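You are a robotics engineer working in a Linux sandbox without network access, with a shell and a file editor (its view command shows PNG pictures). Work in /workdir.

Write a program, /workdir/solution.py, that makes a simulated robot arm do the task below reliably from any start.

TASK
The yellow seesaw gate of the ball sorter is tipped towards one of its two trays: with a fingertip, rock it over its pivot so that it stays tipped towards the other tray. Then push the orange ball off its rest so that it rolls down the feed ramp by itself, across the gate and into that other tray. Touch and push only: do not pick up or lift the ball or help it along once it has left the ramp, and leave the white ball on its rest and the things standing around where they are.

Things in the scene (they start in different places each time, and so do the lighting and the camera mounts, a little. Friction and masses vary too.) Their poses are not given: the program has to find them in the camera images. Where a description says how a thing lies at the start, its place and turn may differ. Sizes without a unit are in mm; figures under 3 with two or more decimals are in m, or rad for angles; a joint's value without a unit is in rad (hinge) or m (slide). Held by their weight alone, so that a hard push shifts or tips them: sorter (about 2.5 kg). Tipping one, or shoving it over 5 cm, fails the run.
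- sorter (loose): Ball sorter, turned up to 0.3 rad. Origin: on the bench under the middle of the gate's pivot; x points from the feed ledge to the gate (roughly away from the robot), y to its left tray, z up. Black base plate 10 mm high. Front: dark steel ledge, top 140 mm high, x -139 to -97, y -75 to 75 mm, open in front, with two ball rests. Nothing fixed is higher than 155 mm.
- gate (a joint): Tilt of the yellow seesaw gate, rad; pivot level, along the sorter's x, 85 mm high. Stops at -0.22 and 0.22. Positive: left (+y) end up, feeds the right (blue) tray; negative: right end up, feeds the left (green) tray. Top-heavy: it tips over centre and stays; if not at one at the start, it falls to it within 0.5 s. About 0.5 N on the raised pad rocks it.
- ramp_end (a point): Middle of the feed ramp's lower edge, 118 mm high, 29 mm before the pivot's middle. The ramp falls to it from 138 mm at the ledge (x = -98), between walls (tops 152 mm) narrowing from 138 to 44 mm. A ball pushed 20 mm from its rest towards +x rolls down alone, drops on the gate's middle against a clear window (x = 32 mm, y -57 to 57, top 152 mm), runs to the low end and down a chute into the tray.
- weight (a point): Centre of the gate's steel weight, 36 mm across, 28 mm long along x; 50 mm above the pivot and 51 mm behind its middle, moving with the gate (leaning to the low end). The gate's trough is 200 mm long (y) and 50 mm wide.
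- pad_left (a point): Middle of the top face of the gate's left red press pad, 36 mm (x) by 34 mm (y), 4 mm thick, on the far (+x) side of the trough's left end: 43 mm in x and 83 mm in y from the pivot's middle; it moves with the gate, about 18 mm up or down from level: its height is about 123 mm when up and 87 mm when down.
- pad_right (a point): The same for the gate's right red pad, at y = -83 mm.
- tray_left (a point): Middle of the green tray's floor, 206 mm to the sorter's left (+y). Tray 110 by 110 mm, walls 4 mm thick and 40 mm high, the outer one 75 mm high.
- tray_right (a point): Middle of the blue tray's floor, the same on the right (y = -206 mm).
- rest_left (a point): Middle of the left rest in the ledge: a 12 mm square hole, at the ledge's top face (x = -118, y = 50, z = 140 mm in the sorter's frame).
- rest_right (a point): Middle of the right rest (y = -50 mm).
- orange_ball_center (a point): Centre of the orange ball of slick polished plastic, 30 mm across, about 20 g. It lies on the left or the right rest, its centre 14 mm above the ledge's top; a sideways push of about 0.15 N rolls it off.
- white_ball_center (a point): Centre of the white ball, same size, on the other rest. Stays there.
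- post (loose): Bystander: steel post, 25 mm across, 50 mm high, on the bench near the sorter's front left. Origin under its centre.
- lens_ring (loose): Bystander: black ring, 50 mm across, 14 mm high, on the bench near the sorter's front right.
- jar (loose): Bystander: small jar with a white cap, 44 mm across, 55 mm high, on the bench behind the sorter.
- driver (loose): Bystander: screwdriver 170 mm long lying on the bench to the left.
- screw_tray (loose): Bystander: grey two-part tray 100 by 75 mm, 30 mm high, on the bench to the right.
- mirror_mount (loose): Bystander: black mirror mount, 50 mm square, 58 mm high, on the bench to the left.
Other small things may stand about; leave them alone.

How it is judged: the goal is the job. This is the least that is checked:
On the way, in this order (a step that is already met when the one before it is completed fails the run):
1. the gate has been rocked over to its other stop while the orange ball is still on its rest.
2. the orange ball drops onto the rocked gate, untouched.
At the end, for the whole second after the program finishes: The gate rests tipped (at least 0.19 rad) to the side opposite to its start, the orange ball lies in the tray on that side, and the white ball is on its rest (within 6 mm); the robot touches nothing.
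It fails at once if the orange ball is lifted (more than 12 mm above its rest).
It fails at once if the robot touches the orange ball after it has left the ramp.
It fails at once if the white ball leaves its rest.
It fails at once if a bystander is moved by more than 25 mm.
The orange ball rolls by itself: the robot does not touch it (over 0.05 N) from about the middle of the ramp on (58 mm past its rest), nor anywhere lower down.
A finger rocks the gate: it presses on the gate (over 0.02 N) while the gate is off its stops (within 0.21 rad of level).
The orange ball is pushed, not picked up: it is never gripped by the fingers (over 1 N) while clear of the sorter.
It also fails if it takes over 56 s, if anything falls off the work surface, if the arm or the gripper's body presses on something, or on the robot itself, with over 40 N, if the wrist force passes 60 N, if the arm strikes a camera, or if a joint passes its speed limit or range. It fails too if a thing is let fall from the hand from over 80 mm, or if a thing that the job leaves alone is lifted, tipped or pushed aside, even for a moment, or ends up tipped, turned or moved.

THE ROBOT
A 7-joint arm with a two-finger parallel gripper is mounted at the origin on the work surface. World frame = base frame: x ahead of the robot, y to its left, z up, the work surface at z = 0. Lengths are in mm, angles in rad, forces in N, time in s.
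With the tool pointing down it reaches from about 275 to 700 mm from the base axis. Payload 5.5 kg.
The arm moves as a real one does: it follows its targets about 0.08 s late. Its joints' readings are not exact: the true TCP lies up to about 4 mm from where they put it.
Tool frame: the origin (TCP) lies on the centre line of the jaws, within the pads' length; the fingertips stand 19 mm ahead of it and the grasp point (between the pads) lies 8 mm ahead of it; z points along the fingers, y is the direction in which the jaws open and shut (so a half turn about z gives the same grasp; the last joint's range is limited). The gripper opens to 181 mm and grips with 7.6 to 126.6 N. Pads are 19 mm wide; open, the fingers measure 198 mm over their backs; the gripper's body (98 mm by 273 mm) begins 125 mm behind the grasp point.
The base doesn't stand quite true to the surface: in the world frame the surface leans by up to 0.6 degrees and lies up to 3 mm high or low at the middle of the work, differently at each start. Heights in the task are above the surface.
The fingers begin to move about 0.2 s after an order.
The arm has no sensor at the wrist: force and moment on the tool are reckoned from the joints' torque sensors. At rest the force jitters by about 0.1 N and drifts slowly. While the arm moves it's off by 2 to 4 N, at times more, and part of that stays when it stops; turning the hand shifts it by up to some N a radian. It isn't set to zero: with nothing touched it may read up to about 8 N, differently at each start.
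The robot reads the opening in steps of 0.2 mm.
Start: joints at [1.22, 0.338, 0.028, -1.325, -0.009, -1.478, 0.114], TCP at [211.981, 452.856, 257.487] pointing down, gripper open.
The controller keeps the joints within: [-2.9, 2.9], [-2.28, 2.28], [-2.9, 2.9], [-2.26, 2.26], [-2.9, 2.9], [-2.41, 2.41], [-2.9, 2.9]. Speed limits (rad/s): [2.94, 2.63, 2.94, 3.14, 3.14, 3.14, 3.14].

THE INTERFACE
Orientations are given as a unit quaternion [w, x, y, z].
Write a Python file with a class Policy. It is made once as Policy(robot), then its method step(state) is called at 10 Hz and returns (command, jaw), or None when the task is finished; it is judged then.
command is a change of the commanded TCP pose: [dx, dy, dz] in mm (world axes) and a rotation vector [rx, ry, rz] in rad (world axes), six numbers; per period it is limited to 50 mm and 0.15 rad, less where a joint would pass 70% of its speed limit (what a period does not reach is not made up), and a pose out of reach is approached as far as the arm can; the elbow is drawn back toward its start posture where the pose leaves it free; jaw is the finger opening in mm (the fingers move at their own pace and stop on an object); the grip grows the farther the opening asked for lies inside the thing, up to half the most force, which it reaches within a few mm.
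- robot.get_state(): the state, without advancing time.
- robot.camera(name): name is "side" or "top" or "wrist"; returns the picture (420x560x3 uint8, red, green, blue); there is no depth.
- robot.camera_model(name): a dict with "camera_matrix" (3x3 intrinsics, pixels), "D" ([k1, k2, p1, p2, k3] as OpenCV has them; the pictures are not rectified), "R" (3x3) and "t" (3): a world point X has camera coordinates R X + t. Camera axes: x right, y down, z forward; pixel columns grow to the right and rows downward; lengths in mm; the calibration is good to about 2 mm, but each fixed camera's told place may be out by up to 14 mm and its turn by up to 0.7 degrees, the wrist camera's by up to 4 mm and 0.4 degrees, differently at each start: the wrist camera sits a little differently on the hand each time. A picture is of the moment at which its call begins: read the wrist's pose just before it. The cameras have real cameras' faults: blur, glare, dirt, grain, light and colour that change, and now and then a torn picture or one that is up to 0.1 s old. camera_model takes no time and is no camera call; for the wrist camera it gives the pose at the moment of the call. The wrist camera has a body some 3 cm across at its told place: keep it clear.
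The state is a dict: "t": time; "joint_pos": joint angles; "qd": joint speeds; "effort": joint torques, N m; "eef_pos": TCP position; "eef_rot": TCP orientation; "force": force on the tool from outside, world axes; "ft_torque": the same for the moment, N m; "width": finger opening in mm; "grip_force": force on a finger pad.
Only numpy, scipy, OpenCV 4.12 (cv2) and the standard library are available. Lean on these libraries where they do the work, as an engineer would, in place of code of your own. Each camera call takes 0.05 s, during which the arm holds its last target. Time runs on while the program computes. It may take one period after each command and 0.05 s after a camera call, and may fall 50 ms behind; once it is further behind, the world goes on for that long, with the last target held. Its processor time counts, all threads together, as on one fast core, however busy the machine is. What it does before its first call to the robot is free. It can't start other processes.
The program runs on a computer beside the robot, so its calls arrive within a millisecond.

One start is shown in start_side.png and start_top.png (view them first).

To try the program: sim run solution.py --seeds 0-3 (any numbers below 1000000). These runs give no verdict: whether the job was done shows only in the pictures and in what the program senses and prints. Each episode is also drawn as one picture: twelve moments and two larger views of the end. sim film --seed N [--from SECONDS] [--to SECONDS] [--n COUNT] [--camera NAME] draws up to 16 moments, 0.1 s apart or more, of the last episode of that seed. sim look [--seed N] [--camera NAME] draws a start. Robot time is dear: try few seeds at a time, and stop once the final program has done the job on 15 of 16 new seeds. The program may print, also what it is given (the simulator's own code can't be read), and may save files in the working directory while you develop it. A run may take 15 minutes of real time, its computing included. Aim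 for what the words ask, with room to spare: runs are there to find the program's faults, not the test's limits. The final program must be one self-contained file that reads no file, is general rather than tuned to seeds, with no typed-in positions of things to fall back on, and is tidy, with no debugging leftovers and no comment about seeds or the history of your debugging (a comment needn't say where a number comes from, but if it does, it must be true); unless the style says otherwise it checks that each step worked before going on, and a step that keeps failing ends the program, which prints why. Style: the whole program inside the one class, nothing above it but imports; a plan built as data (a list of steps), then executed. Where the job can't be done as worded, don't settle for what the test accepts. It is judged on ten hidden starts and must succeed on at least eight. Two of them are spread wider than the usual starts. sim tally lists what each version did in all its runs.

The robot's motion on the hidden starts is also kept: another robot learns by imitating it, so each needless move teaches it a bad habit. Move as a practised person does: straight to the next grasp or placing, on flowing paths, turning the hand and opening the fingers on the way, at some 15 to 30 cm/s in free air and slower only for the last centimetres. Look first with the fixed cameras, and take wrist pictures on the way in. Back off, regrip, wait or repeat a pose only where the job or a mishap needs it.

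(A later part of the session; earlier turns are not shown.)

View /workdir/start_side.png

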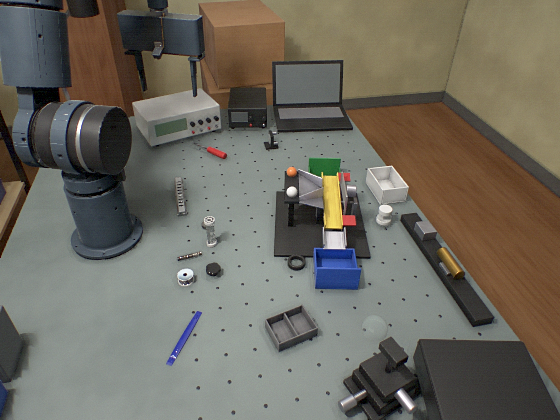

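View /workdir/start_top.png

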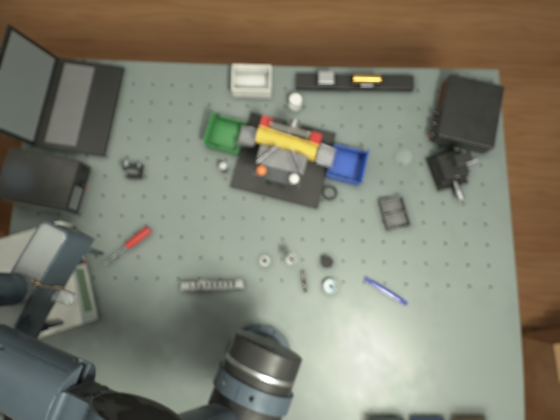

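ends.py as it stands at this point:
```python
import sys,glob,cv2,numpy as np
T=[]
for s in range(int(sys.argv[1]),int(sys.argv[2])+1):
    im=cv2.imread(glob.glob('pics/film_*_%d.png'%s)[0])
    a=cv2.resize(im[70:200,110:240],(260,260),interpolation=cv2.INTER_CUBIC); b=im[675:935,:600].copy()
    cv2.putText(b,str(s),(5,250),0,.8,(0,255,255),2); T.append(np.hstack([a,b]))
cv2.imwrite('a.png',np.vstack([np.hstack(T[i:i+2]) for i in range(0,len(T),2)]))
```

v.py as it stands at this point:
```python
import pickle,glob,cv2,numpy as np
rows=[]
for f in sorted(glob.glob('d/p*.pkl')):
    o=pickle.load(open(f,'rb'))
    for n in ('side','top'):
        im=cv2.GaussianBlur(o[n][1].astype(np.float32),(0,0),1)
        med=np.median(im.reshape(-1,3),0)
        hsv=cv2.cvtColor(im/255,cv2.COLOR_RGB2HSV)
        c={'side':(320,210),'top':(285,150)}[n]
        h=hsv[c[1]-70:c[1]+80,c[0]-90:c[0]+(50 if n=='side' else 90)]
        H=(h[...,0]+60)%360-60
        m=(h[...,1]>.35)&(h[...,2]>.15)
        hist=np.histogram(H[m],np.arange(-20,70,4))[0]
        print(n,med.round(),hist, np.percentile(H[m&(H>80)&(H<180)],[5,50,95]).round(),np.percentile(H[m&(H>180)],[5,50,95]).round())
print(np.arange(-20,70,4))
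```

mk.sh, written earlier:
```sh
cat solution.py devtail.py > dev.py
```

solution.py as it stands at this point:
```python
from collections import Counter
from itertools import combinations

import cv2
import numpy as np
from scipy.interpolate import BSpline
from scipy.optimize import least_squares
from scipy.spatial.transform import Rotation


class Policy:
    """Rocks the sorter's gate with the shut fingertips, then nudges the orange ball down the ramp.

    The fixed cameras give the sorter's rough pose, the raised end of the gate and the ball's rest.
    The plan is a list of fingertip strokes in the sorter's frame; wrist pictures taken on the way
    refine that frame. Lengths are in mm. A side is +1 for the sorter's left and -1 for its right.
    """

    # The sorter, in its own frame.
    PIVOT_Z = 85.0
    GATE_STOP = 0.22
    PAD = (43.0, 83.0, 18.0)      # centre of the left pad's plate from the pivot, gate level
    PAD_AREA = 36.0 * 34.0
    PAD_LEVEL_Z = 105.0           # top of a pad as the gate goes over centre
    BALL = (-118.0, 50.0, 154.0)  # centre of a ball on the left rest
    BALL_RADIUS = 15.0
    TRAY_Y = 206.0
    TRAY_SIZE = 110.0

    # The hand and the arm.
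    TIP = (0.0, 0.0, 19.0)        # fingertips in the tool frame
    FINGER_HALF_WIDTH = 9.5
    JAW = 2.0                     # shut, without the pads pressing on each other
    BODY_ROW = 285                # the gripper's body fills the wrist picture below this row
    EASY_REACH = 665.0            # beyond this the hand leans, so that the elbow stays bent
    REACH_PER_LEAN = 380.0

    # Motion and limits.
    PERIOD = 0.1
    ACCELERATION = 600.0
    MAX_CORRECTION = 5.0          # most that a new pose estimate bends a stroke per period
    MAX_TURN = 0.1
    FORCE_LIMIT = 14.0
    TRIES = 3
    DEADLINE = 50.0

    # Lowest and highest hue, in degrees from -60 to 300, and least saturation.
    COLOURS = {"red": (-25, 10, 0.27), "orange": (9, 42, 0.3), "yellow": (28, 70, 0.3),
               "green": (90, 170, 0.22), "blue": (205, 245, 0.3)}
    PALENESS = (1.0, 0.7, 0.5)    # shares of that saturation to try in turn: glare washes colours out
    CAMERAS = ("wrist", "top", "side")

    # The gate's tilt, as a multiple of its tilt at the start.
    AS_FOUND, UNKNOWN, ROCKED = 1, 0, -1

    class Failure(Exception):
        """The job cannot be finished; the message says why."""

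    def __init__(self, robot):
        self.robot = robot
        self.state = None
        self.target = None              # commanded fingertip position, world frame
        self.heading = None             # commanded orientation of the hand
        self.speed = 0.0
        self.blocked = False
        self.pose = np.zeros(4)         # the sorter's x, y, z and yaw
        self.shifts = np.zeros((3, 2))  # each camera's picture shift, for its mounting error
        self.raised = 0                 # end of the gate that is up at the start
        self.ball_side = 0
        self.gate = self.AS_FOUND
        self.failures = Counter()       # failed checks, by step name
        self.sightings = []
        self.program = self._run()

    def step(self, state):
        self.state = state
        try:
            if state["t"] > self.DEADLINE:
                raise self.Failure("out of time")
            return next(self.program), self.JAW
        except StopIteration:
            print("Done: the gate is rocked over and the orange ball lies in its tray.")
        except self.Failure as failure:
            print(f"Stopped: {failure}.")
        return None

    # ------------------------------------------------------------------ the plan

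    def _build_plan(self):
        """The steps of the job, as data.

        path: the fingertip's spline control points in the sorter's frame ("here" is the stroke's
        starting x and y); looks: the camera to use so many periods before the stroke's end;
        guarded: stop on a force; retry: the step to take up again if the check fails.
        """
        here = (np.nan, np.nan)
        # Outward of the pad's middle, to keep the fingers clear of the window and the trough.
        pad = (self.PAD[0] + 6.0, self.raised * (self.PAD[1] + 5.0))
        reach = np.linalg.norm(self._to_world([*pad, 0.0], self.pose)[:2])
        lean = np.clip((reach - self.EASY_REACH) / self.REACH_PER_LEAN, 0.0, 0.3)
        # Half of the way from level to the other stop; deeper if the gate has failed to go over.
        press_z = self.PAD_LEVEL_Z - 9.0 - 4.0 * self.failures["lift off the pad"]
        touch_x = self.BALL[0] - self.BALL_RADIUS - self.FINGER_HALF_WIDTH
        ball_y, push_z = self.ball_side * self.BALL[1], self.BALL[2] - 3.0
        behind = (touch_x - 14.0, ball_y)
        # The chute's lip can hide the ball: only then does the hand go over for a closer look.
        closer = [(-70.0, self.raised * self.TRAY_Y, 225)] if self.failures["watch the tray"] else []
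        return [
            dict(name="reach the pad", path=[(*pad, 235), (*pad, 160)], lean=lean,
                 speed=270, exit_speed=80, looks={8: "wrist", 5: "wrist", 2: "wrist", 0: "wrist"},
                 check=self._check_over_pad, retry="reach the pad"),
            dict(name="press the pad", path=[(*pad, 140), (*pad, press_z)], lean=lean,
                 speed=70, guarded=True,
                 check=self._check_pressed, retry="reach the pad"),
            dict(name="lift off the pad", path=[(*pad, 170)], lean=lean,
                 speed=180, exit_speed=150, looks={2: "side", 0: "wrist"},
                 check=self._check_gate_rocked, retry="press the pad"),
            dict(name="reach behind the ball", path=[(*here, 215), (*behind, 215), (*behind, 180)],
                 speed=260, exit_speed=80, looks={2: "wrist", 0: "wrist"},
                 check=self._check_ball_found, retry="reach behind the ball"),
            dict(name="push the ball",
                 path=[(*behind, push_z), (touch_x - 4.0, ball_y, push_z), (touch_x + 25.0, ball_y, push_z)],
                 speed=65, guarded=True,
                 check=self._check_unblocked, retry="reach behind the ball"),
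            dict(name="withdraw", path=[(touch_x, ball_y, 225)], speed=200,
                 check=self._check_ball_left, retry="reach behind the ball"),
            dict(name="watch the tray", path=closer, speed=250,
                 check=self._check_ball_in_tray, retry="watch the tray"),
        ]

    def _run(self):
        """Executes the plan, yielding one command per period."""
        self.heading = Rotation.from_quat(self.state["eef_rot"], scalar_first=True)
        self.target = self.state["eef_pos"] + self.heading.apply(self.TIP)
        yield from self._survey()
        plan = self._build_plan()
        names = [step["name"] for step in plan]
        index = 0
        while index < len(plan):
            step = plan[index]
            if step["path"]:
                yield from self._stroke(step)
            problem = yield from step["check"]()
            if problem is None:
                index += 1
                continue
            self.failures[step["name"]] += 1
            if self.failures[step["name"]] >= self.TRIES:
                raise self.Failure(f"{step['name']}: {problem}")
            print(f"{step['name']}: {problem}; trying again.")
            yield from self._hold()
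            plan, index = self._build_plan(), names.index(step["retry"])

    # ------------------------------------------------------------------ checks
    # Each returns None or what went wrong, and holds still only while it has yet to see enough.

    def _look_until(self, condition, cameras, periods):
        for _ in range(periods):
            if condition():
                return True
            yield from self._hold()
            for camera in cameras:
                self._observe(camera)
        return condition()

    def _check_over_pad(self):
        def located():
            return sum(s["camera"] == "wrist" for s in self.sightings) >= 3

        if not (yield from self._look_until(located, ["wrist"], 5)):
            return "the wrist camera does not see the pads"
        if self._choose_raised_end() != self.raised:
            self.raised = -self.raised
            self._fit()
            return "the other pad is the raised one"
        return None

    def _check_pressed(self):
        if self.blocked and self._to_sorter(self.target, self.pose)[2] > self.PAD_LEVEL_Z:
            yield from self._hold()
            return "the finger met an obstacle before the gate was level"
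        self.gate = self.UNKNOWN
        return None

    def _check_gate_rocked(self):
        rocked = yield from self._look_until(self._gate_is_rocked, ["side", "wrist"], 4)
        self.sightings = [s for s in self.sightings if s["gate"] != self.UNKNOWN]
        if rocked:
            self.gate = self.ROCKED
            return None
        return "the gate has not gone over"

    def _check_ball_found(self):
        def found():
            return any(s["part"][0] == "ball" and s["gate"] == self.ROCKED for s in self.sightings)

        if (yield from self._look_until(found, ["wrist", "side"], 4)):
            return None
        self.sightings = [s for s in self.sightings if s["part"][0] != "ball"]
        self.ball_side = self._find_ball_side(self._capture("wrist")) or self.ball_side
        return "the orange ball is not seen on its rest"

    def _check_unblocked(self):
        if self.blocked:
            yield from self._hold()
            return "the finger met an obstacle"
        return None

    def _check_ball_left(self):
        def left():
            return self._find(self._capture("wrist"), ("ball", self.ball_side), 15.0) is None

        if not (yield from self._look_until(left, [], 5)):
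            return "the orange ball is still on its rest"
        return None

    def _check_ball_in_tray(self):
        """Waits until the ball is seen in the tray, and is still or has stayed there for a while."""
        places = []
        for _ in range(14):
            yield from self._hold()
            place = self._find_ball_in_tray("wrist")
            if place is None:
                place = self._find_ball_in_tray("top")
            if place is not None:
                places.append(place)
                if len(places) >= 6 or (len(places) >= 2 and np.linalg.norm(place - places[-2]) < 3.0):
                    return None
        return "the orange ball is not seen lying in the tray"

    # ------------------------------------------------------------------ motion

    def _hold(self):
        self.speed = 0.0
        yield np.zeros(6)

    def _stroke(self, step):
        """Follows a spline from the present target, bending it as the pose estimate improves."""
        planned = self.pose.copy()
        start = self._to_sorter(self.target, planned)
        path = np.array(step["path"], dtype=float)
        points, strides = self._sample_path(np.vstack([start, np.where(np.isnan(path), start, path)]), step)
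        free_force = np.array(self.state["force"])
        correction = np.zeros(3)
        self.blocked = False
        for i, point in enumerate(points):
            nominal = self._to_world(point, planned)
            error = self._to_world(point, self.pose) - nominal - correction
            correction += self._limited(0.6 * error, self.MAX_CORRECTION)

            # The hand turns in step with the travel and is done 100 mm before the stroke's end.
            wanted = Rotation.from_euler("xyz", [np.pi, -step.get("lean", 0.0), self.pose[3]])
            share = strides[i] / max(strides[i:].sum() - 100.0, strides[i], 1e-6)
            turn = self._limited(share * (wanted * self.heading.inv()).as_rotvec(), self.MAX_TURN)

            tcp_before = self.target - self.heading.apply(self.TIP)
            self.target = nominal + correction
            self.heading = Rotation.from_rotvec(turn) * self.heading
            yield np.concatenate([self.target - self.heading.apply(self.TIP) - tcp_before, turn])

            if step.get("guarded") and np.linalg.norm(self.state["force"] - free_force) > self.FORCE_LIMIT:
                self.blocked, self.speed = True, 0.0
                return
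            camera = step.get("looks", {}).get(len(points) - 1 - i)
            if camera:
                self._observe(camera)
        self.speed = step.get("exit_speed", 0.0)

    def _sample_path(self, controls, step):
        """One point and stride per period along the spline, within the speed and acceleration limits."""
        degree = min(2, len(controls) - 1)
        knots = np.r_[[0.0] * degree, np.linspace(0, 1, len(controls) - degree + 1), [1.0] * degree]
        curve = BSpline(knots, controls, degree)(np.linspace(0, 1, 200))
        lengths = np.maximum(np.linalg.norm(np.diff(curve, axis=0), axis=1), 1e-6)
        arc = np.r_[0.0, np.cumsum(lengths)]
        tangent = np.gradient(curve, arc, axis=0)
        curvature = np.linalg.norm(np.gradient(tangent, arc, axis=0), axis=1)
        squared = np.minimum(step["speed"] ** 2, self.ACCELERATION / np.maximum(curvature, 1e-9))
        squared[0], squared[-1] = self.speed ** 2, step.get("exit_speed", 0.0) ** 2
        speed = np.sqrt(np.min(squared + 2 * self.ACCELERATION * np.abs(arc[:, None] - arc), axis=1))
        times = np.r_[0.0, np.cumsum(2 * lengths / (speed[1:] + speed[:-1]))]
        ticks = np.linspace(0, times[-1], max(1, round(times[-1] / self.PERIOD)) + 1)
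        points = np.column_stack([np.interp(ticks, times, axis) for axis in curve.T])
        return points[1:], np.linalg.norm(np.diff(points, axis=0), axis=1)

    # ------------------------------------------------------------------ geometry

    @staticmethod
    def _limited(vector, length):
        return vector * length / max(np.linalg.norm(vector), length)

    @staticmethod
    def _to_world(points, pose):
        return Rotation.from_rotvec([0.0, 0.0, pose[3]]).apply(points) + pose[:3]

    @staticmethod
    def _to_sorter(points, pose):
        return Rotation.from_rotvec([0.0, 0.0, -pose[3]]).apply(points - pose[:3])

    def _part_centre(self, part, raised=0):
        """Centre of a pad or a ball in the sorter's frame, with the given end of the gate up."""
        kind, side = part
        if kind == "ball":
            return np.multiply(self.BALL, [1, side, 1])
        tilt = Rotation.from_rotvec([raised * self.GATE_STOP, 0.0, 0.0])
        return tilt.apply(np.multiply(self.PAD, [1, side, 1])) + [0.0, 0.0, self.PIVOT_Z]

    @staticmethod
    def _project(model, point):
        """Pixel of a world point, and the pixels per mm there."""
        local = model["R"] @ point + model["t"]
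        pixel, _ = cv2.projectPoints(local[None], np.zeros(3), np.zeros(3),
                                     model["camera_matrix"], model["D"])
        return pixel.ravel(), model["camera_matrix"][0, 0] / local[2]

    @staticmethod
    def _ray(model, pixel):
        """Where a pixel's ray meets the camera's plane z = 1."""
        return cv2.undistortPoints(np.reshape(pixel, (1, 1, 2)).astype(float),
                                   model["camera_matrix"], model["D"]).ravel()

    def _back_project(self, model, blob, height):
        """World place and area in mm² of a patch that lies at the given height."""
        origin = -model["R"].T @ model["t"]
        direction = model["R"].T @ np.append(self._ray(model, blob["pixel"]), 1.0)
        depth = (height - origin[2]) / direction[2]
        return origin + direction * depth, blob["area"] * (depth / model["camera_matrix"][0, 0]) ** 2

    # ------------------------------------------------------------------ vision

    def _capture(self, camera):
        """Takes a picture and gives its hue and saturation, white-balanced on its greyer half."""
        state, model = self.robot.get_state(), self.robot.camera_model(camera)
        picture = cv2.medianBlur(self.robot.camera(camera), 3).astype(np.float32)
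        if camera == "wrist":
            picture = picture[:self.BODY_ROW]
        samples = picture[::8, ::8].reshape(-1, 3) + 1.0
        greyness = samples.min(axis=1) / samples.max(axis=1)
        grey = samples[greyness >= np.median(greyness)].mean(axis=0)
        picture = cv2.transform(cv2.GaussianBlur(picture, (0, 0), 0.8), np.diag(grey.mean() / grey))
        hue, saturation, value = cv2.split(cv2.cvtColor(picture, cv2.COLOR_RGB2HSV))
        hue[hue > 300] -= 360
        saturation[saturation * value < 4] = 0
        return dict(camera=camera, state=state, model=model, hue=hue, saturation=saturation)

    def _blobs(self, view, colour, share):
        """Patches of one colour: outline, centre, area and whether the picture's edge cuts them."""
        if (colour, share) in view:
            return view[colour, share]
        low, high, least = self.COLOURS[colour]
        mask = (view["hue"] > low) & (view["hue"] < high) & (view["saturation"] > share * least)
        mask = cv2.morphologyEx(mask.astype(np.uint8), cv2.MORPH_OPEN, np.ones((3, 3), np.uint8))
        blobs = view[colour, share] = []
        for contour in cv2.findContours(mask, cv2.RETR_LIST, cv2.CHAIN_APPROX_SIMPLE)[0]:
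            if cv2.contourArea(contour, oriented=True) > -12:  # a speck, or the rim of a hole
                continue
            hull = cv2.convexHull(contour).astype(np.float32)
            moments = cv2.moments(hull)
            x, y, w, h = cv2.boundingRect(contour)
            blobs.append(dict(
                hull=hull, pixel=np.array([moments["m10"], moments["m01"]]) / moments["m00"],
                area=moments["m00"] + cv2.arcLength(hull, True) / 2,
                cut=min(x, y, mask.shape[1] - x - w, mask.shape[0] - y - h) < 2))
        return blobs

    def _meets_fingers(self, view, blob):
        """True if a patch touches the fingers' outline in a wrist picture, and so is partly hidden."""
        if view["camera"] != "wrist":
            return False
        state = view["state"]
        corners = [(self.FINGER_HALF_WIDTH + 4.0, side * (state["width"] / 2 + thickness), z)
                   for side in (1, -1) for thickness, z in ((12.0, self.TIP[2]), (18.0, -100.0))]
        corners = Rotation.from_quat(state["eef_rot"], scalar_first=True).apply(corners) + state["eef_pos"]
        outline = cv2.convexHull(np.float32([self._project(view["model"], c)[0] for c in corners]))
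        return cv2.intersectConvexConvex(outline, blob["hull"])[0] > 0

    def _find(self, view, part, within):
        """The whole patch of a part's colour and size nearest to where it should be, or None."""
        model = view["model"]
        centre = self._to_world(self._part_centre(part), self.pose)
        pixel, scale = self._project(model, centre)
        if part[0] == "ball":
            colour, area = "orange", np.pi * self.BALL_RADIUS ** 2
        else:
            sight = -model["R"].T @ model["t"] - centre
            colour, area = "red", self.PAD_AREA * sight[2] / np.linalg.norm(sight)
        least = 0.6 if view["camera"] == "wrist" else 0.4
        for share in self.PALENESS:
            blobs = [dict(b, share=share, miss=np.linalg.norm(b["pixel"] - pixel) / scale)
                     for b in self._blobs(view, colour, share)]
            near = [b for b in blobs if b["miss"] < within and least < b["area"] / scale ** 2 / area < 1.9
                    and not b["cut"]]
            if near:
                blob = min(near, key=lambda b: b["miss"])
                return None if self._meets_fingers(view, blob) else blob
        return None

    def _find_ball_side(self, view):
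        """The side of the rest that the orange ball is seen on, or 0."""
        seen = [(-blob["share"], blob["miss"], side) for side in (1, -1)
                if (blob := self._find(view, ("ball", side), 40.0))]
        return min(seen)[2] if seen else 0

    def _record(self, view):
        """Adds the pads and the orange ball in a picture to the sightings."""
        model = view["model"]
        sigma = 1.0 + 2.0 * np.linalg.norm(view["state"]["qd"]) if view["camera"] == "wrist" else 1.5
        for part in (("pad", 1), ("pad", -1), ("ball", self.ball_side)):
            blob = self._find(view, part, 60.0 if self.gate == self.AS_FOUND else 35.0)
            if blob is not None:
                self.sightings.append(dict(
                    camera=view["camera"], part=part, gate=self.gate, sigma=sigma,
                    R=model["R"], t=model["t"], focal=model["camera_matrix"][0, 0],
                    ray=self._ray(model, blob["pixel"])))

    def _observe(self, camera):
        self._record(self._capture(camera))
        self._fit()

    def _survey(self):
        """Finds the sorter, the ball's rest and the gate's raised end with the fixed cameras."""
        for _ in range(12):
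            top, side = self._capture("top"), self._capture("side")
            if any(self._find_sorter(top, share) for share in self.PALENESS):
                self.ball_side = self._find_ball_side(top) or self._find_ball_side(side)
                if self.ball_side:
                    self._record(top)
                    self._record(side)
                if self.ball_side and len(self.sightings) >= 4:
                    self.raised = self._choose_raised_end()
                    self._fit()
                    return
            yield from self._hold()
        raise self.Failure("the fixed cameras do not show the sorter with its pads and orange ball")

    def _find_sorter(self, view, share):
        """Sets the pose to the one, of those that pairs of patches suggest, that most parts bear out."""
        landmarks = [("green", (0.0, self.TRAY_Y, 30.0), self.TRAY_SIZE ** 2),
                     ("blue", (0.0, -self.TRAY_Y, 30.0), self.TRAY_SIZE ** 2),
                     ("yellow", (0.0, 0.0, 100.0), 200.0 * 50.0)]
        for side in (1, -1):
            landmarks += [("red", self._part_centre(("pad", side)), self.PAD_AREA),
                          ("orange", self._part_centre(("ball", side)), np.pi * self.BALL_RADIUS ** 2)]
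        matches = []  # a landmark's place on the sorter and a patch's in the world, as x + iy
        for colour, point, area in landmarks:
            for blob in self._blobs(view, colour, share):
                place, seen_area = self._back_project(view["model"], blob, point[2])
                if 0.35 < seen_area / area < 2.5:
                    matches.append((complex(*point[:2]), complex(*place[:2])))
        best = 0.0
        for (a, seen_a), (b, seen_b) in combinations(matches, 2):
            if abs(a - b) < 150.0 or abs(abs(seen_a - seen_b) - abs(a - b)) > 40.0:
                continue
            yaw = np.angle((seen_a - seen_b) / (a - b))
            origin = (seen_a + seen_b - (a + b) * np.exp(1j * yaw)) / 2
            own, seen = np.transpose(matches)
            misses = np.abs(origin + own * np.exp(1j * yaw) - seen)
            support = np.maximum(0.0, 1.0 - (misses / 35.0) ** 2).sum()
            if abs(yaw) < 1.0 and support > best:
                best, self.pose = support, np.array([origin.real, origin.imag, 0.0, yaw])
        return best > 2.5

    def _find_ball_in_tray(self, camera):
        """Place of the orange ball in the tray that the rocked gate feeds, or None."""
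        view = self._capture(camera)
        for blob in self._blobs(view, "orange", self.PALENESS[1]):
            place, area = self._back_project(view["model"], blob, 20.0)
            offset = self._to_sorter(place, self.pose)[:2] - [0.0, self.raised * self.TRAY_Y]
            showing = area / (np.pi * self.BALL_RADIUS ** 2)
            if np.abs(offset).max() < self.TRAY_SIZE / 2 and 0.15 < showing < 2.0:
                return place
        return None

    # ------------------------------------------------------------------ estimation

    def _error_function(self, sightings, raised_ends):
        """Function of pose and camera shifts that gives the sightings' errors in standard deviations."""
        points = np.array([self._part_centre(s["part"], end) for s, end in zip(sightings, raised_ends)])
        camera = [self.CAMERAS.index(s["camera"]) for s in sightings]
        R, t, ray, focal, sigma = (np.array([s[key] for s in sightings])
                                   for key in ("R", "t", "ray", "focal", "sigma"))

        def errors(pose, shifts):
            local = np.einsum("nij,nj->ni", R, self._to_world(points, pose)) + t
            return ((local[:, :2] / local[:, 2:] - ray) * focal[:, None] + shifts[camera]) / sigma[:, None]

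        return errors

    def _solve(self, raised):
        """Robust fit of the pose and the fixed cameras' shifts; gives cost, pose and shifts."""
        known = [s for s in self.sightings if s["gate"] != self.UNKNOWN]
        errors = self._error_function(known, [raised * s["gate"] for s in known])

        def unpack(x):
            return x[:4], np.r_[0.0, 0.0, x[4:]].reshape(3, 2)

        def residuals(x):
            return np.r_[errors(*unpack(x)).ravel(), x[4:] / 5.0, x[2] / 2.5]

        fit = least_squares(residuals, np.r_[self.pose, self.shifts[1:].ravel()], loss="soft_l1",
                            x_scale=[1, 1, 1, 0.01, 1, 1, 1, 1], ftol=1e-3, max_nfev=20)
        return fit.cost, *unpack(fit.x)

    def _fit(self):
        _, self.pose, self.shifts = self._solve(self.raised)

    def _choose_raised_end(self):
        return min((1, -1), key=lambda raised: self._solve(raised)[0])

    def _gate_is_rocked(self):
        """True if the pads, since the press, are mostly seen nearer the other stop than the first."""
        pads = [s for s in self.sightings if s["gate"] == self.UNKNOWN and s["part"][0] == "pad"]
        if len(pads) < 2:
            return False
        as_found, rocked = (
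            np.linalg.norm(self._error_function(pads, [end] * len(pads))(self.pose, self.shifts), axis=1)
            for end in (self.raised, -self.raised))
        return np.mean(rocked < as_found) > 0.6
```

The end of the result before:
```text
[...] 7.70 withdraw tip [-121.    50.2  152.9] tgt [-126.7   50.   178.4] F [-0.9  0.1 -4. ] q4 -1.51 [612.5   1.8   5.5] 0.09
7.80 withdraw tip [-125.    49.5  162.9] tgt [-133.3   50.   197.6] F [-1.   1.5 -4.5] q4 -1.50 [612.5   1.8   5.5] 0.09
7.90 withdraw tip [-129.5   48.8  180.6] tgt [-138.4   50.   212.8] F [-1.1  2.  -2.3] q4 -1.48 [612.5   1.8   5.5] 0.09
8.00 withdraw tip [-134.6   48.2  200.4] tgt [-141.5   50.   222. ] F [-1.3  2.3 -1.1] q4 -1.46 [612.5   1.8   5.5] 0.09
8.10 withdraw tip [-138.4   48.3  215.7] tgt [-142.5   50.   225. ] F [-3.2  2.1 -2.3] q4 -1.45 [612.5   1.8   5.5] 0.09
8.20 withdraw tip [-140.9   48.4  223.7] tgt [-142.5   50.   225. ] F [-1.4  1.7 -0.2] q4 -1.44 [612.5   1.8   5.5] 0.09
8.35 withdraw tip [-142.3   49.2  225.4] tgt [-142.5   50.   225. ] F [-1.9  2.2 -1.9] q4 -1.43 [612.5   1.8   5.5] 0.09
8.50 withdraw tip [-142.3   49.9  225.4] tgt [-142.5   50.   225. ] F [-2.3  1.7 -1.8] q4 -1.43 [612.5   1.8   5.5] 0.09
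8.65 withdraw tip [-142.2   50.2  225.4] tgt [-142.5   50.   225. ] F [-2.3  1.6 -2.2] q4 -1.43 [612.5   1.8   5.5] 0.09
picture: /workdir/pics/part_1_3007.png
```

```bash
cd /workdir; python3 - <<'E'
s=open('solution.py').read()
def rep(a,b):
    global s
    assert s.count(a)==1,a
    s=s.replace(a,b)
rep("""        # Outward of the pad's middle, to keep the fingers clear of the window and the trough.
        pad = (self.PAD[0] + 6.0, self.raised * (self.PAD[1] + 5.0))
""","""        # The finger lands on the pad's far half, clear of the window, and swings outward with it.
        pad = (self.PAD[0] + 6.0, self.raised * (self.PAD[1] - 3.0))
        pad_down = (pad[0], self.raised * (self.PAD[1] + 5.0))
""")
rep("path=[(*pad, 140), (*pad, press_z)]","path=[(*pad, 140), (*pad, 122), (*pad_down, press_z)]")
rep("""press_z)], lean=lean,
                 speed=70""","""press_z)],
                 lean=lean, speed=70""")
rep("path=[(*pad, 170)]","path=[(*pad_down, 170)]")
open('solution.py','w').write(s)
E
sim run solution.py --seeds 2007,3005,3007 | grep -v "drawn\|printed"
```

```text
seed 2007: ran (9.95 s)
  peaks (forces smoothed over 0.04 s; joint_speed as a share of its limit): {'wrist_N': 3.14, 'joint_speed': 0.28}
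    Done: the gate is rocked over and the orange ball lies in its tray.
seed 3005: ran (10.35 s)
  peaks (forces smoothed over 0.04 s; joint_speed as a share of its limit): {'wrist_N': 2.94, 'joint_speed': 0.27}
    Done: the gate is rocked over and the orange ball lies in its tray.
seed 3007: ran (10.0 s)
  peaks (forces smoothed over 0.04 s; joint_speed as a share of its limit): {'wrist_N': 3.24, 'joint_speed': 0.3}
    Done: the gate is rocked over and the orange ball lies in its tray.
3 run
```

```bash
cd /workdir; sim run solution.py --seeds 4000-4007 | grep -v "drawn\|printed"; python3 ends.py 4000 4007
```

View /workdir/a.png

```text
seed 4000: ran (9.35 s)
  peaks (forces smoothed over 0.04 s; joint_speed as a share of its limit): {'wrist_N': 2.96, 'joint_speed': 0.33}
    Done: the gate is rocked over and the orange ball lies in its tray.
seed 4001: ran (9.8 s)
  peaks (forces smoothed over 0.04 s; joint_speed as a share of its limit): {'wrist_N': 3.25, 'joint_speed': 0.27}
    Done: the gate is rocked over and the orange ball lies in its tray.
seed 4002: ran (9.95 s)
  peaks (forces smoothed over 0.04 s; joint_speed as a share of its limit): {'wrist_N': 3.16, 'joint_speed': 0.19}
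    Done: the gate is rocked over and the orange ball lies in its tray.
seed 4003: ran (10.0 s)
  peaks (forces smoothed over 0.04 s; joint_speed as a share of its limit): {'wrist_N': 3.32, 'joint_speed': 0.23}
    Done: the gate is rocked over and the orange ball lies in its tray.
seed 4004: ran (9.6 s)
  peaks (forces smoothed over 0.04 s; joint_speed as a share of its limit): {'wrist_N': 2.86, 'joint_speed': 0.28}
    Done: the gate is rocked over and the orange ball lies in its tray.
seed 4005: ran (9.85 s)
  peaks (forces smoothed over 0.04 s; joint_speed as a share of its limit): {'wrist_N': 3.22, 'joint_speed': 0.3}
    Done: the gate is rocked over and the orange ball lies in its tray.
seed 4006: ran (9.75 s)
  peaks (forces smoothed over 0.04 s; joint_speed as a share of its limit): {'wrist_N': 3.53, 'joint_speed': 0.27}
    Done: the gate is rocked over and the orange ball lies in its tray.
seed 4007: ran (9.95 s)
  peaks (forces smoothed over 0.04 s; joint_speed as a share of its limit): {'wrist_N': 3.21, 'joint_speed': 0.32}
    Done: the gate is rocked over and the orange ball lies in its tray.
8 run
```

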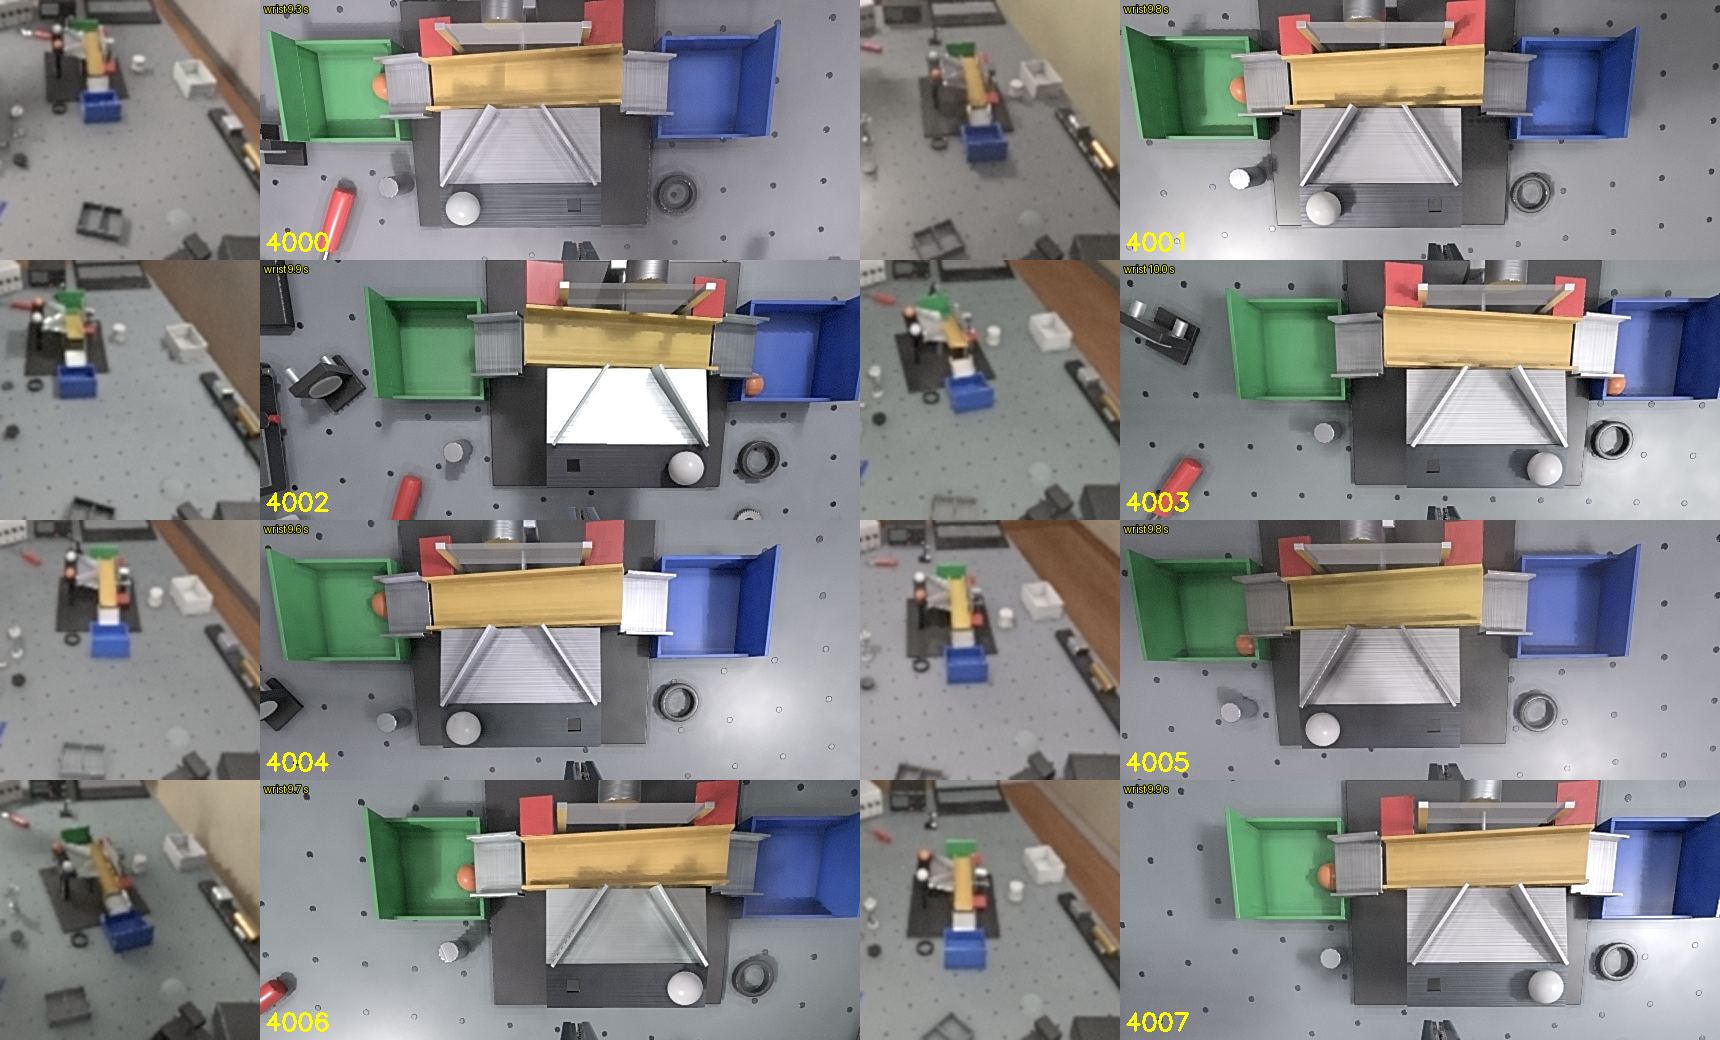

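```bash
cd /workdir; sim run solution.py --seeds 4008-4015 | grep -v "drawn\|printed"; python3 ends.py 4008 4015; sim tally
```

View /workdir/a.png

```text
seed 4008: ran (10.45 s)
  peaks (forces smoothed over 0.04 s; joint_speed as a share of its limit): {'wrist_N': 3.07, 'joint_speed': 0.33}
    Done: the gate is rocked over and the orange ball lies in its tray.
seed 4009: ran (10.3 s)
  peaks (forces smoothed over 0.04 s; joint_speed as a share of its limit): {'wrist_N': 3.14, 'joint_speed': 0.27}
    Done: the gate is rocked over and the orange ball lies in its tray.
seed 4010: ran (10.05 s)
  peaks (forces smoothed over 0.04 s; joint_speed as a share of its limit): {'wrist_N': 3.05, 'joint_speed': 0.32}
    Done: the gate is rocked over and the orange ball lies in its tray.
seed 4011: ran (9.95 s)
  peaks (forces smoothed over 0.04 s; joint_speed as a share of its limit): {'wrist_N': 2.93, 'joint_speed': 0.31}
    Done: the gate is rocked over and the orange ball lies in its tray.
seed 4012: ran (10.15 s)
  peaks (forces smoothed over 0.04 s; joint_speed as a share of its limit): {'wrist_N': 3.08, 'joint_speed': 0.2}
    Done: the gate is rocked over and the orange ball lies in its tray.
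seed 4013: ran (9.85 s)
  peaks (forces smoothed over 0.04 s; joint_speed as a share of its limit): {'wrist_N': 3.2, 'joint_speed': 0.28}
    Done: the gate is rocked over and the orange ball lies in its tray.
seed 4014: ran (9.5 s)
  peaks (forces smoothed over 0.04 s; joint_speed as a share of its limit): {'wrist_N': 3.16, 'joint_speed': 0.2}
    Done: the gate is rocked over and the orange ball lies in its tray.
seed 4015: ran (9.75 s)
  peaks (forces smoothed over 0.04 s; joint_speed as a share of its limit): {'wrist_N': 3.1, 'joint_speed': 0.32}
    Done: the gate is rocked over and the orange ball lies in its tray.
8 run
version 1, probe.py: 6 runs, on seeds 0-5; peak wrist force 0 N, highest fall 0 mm, largest shift of a thing to be left alone 0 mm
version 2, dev.py: 1 runs, on seeds 1; peak wrist force 4 N, highest fall 19 mm, largest shift of a thing to be left alone 0 mm
version 3, dev.py: 4 runs, on seeds 2-5; peak wrist force 4 N, highest fall 69 mm, largest shift of a thing to be left alone 0 mm
version 4, dev.py: 4 runs, on seeds 6-9; peak wrist force 4 N, highest fall 79 mm, largest shift of a thing to be left alone 0 mm
version 5, touch.py: 4 runs, on seeds 5-8; peak wrist force 20 N, highest fall 0 mm, largest shift of a thing to be left alone 0 mm
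version 6, dev.py: 4 runs, on seeds 115,125-127; peak wrist force 3 N, highest fall 70 mm, largest shift of a thing to be left alone 0 mm
version 7, fault.py: 2 runs, on seeds 7,125; peak wrist force 3 N, highest fall 83 mm, largest shift of a thing to be left alone 0 mm
version 8, solution.py: 8 runs, on seeds 2000-2007; peak wrist force 6 N, highest fall 65 mm, largest shift of a thing to be left alone 1 mm
version 9, dev.py: 1 runs, on seeds 2007; peak wrist force 6 N, highest fall 28 mm, largest shift of a thing to be left alone 1 mm
version 10, solution.py: 9 runs, on seeds 2007,3000-3007; peak wrist force 7 N, highest fall 78 mm, largest shift of a thing to be left alone 0 mm
version 11, dev.py: 1 runs, on seeds 3007; peak wrist force 7 N, highest fall 47 mm, largest shift of a thing to be left alone 0 mm
version 12, solution.py as it stands: 19 runs, on seeds 2007,3005,3007,4000-4015; peak wrist force 4 N, highest fall 86 mm, largest shift of a thing to be left alone 0 mm
```

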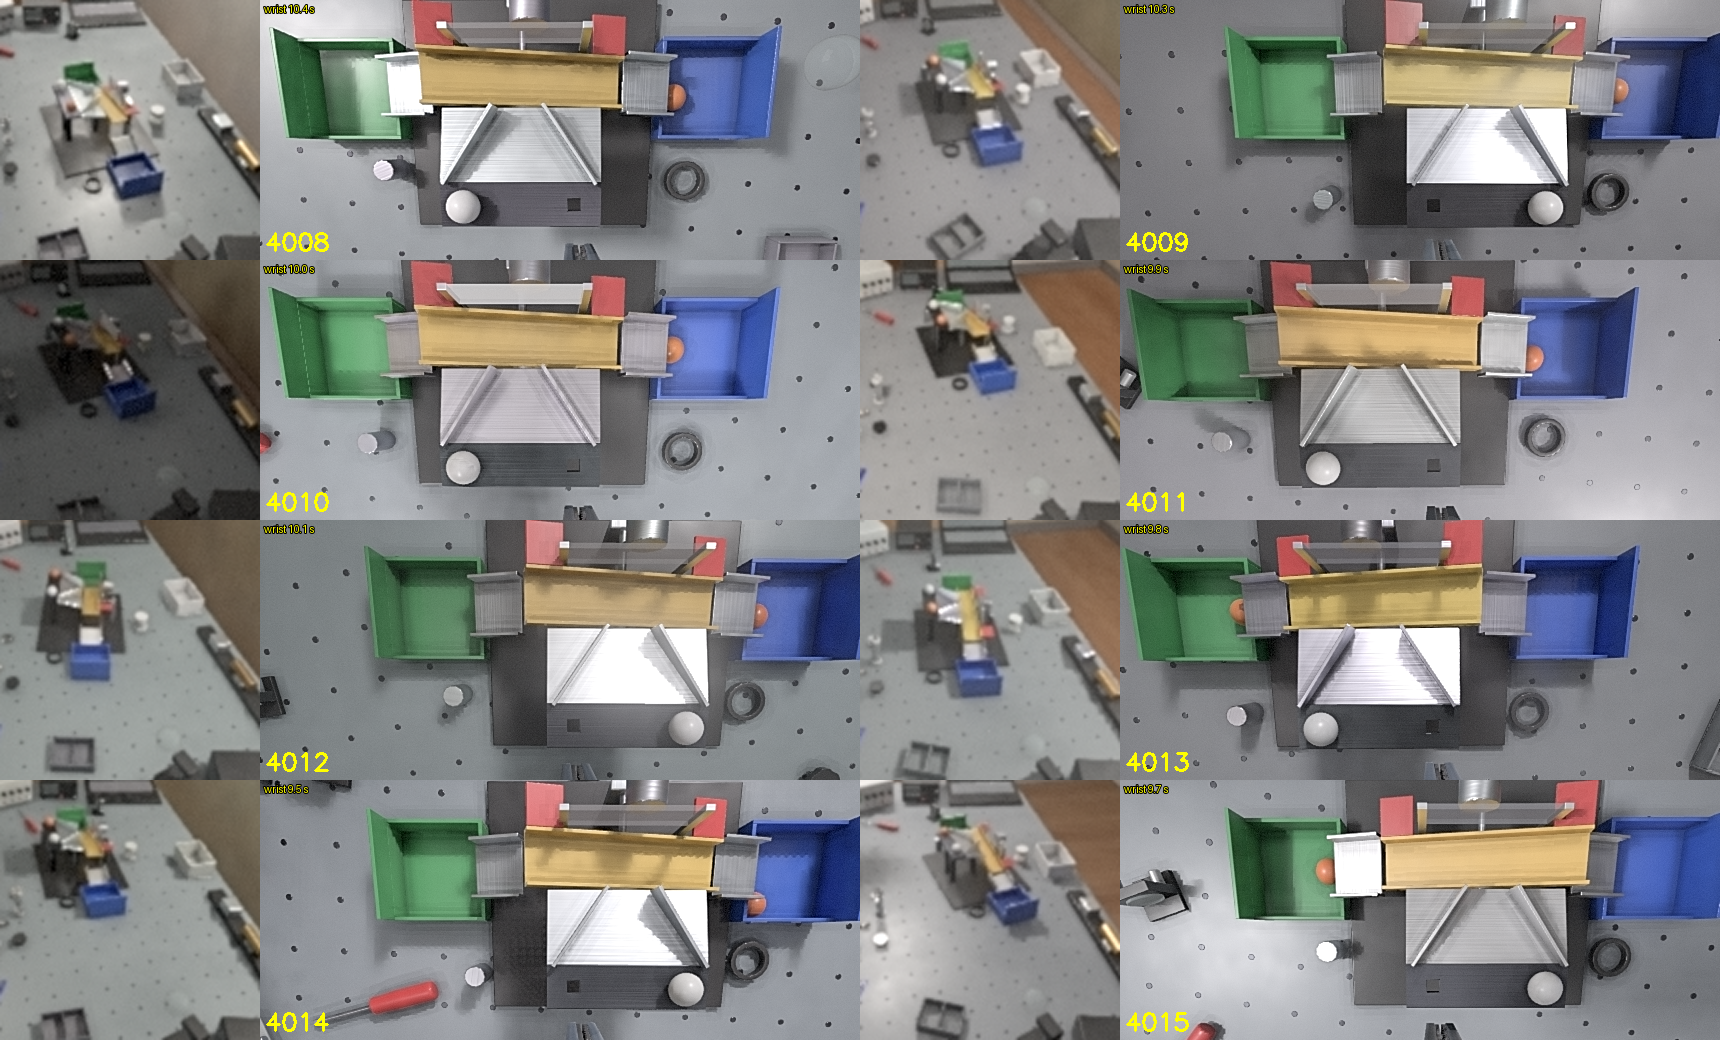

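```bash
cd /workdir; for v in 30 65 110; do sed "s/speed=65, guarded/speed=$v.0, guarded/" solution.py > sp$v.py; sim run sp$v.py --seeds 3007 | head -1; done; sim tally | tail -4; sim film --seed 3007 --from 6.9 --to 8.4 --n 16 --camera wrist
```

```text
seed 3007: ran (11.1 s)
seed 3007: ran (10.0 s)
seed 3007: ran (9.7 s)
version 12, solution.py as it stands: 19 runs, on seeds 2007,3005,3007,4000-4015; peak wrist force 4 N, highest fall 86 mm, largest shift of a thing to be left alone 0 mm
version 13, sp30.py: 1 runs, on seeds 3007; peak wrist force 3 N, highest fall 51 mm, largest shift of a thing to be left alone 0 mm
version 14, sp65.py: 1 runs, on seeds 3007; peak wrist force 3 N, highest fall 54 mm, largest shift of a thing to be left alone 0 mm
version 15, sp110.py: 1 runs, on seeds 3007; peak wrist force 3 N, highest fall 61 mm, largest shift of a thing to be left alone 0 mm
picture: /workdir/pics/part_2_3007.png
```

View /workdir/pics/part_2_3007.png

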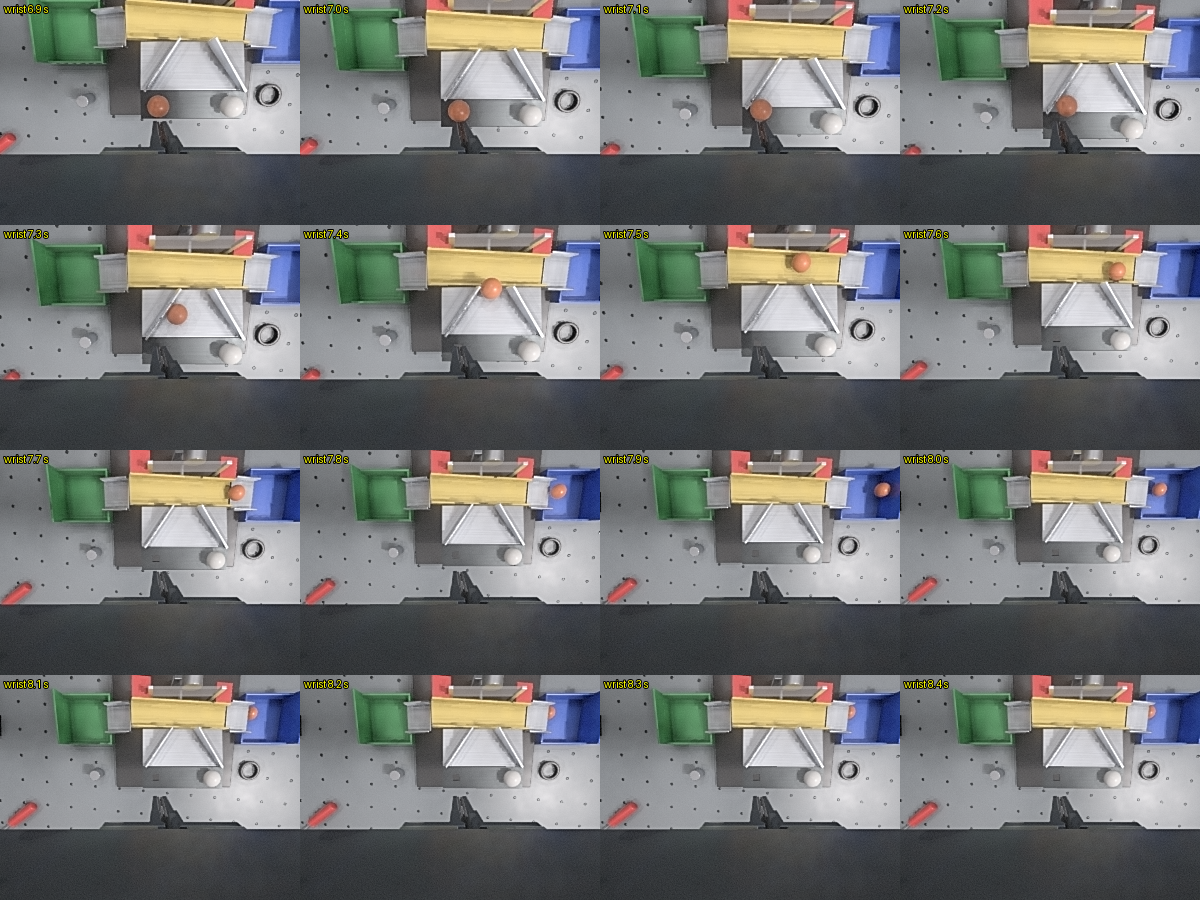

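```bash
cd /workdir; mkdir -p scratch; mv d a.png b.png an.py col.py dev*.py ends.py fault*.py kin.py lk.py mk.sh off*.py probe.py sp*.py touch*.py v.py scratch/; rm -rf __pycache__; ls; sed -n 1,135p solution.py; grep -n "open(\|seed\|print" solution.py; sim tally | grep stands
```

```text
pics
scratch
solution.py
start_side.png
start_top.png
from collections import Counter
from itertools import combinations

import cv2
import numpy as np
from scipy.interpolate import BSpline
from scipy.optimize import least_squares
from scipy.spatial.transform import Rotation


class Policy:
    """Rocks the sorter's gate with the shut fingertips, then nudges the orange ball down the ramp.

    The fixed cameras give the sorter's rough pose, the raised end of the gate and the ball's rest.
    The plan is a list of fingertip strokes in the sorter's frame; wrist pictures taken on the way
    refine that frame. Lengths are in mm. A side is +1 for the sorter's left and -1 for its right.
    """

    # The sorter, in its own frame.
    PIVOT_Z = 85.0
    GATE_STOP = 0.22
    PAD = (43.0, 83.0, 18.0)      # centre of the left pad's plate from the pivot, gate level
    PAD_AREA = 36.0 * 34.0
    PAD_LEVEL_Z = 105.0           # top of a pad as the gate goes over centre
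    BALL = (-118.0, 50.0, 154.0)  # centre of a ball on the left rest
    BALL_RADIUS = 15.0
    TRAY_Y = 206.0
    TRAY_SIZE = 110.0

    # The hand and the arm.
    TIP = (0.0, 0.0, 19.0)        # fingertips in the tool frame
    FINGER_HALF_WIDTH = 9.5
    JAW = 2.0                     # shut, without the pads pressing on each other
    BODY_ROW = 285                # the gripper's body fills the wrist picture below this row
    EASY_REACH = 665.0            # beyond this the hand leans, so that the elbow stays bent
    REACH_PER_LEAN = 380.0

    # Motion and limits.
    PERIOD = 0.1
    ACCELERATION = 600.0
    MAX_CORRECTION = 5.0          # most that a new pose estimate bends a stroke per period
    MAX_TURN = 0.1
    FORCE_LIMIT = 14.0
    TRIES = 3
    DEADLINE = 50.0

    # Lowest and highest hue, in degrees from -60 to 300, and least saturation.
    COLOURS = {"red": (-25, 10, 0.27), "orange": (9, 42, 0.3), "yellow": (28, 70, 0.3),
               "green": (90, 170, 0.22), "blue": (205, 245, 0.3)}
    PALENESS = (1.0, 0.7, 0.5)    # shares of that saturation to try in turn: glare washes colours out
    CAMERAS = ("wrist", "top", "side")

    # The gate's tilt, as a multiple of its tilt at the start.
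    AS_FOUND, UNKNOWN, ROCKED = 1, 0, -1

    class Failure(Exception):
        """The job cannot be finished; the message says why."""

    def __init__(self, robot):
        self.robot = robot
        self.state = None
        self.target = None              # commanded fingertip position, world frame
        self.heading = None             # commanded orientation of the hand
        self.speed = 0.0
        self.blocked = False
        self.pose = np.zeros(4)         # the sorter's x, y, z and yaw
        self.shifts = np.zeros((3, 2))  # each camera's picture shift, for its mounting error
        self.raised = 0                 # end of the gate that is up at the start
        self.ball_side = 0
        self.gate = self.AS_FOUND
        self.failures = Counter()       # failed checks, by step name
        self.sightings = []
        self.program = self._run()

    def step(self, state):
        self.state = state
        try:
            if state["t"] > self.DEADLINE:
                raise self.Failure("out of time")
            return next(self.program), self.JAW
        except StopIteration:
            print("Done: the gate is rocked over and the orange ball lies in its tray.")
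        except self.Failure as failure:
            print(f"Stopped: {failure}.")
        return None

    # ------------------------------------------------------------------ the plan

    def _build_plan(self):
        """The steps of the job, as data.

        path: the fingertip's spline control points in the sorter's frame ("here" is the stroke's
        starting x and y); looks: the camera to use so many periods before the stroke's end;
        guarded: stop on a force; retry: the step to take up again if the check fails.
        """
        here = (np.nan, np.nan)
        # The finger lands on the pad's far half, clear of the window, and swings outward with it.
        pad = (self.PAD[0] + 6.0, self.raised * (self.PAD[1] - 3.0))
        pad_down = (pad[0], self.raised * (self.PAD[1] + 5.0))
        reach = np.linalg.norm(self._to_world([*pad, 0.0], self.pose)[:2])
        lean = np.clip((reach - self.EASY_REACH) / self.REACH_PER_LEAN, 0.0, 0.3)
        # Half of the way from level to the other stop; deeper if the gate has failed to go over.
        press_z = self.PAD_LEVEL_Z - 9.0 - 4.0 * self.failures["lift off the pad"]
        touch_x = self.BALL[0] - self.BALL_RADIUS - self.FINGER_HALF_WIDTH
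        ball_y, push_z = self.ball_side * self.BALL[1], self.BALL[2] - 3.0
        behind = (touch_x - 14.0, ball_y)
        # The chute's lip can hide the ball: only then does the hand go over for a closer look.
        closer = [(-70.0, self.raised * self.TRAY_Y, 225)] if self.failures["watch the tray"] else []
        return [
            dict(name="reach the pad", path=[(*pad, 235), (*pad, 160)], lean=lean,
                 speed=270, exit_speed=80, looks={8: "wrist", 5: "wrist", 2: "wrist", 0: "wrist"},
                 check=self._check_over_pad, retry="reach the pad"),
            dict(name="press the pad", path=[(*pad, 140), (*pad, 122), (*pad_down, press_z)],
                 lean=lean, speed=70, guarded=True,
                 check=self._check_pressed, retry="reach the pad"),
            dict(name="lift off the pad", path=[(*pad_down, 170)], lean=lean,
                 speed=180, exit_speed=150, looks={2: "side", 0: "wrist"},
                 check=self._check_gate_rocked, retry="press the pad"),
            dict(name="reach behind the ball", path=[(*here, 215), (*behind, 215), (*behind, 180)],
                 speed=260, exit_speed=80, looks={2: "wrist", 0: "wrist"},
                 check=self._check_ball_found, retry="reach behind the ball"),
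            dict(name="push the ball",
                 path=[(*behind, push_z), (touch_x - 4.0, ball_y, push_z), (touch_x + 25.0, ball_y, push_z)],
                 speed=65, guarded=True,
                 check=self._check_unblocked, retry="reach behind the ball"),
            dict(name="withdraw", path=[(touch_x, ball_y, 225)], speed=200,
                 check=self._check_ball_left, retry="reach behind the ball"),
            dict(name="watch the tray", path=closer, speed=250,
                 check=self._check_ball_in_tray, retry="watch the tray"),
        ]

    def _run(self):
        """Executes the plan, yielding one command per period."""
        self.heading = Rotation.from_quat(self.state["eef_rot"], scalar_first=True)
        self.target = self.state["eef_pos"] + self.heading.apply(self.TIP)
82:            print("Done: the gate is rocked over and the orange ball lies in its tray.")
84:            print(f"Stopped: {failure}.")
151:            print(f"{step['name']}: {problem}; trying again.")
version 12, solution.py as it stands: 19 runs, on seeds 2007,3005,3007,4000-4015; peak wrist force 4 N, highest fall 86 mm, largest shift of a thing to be left alone 0 mm
```

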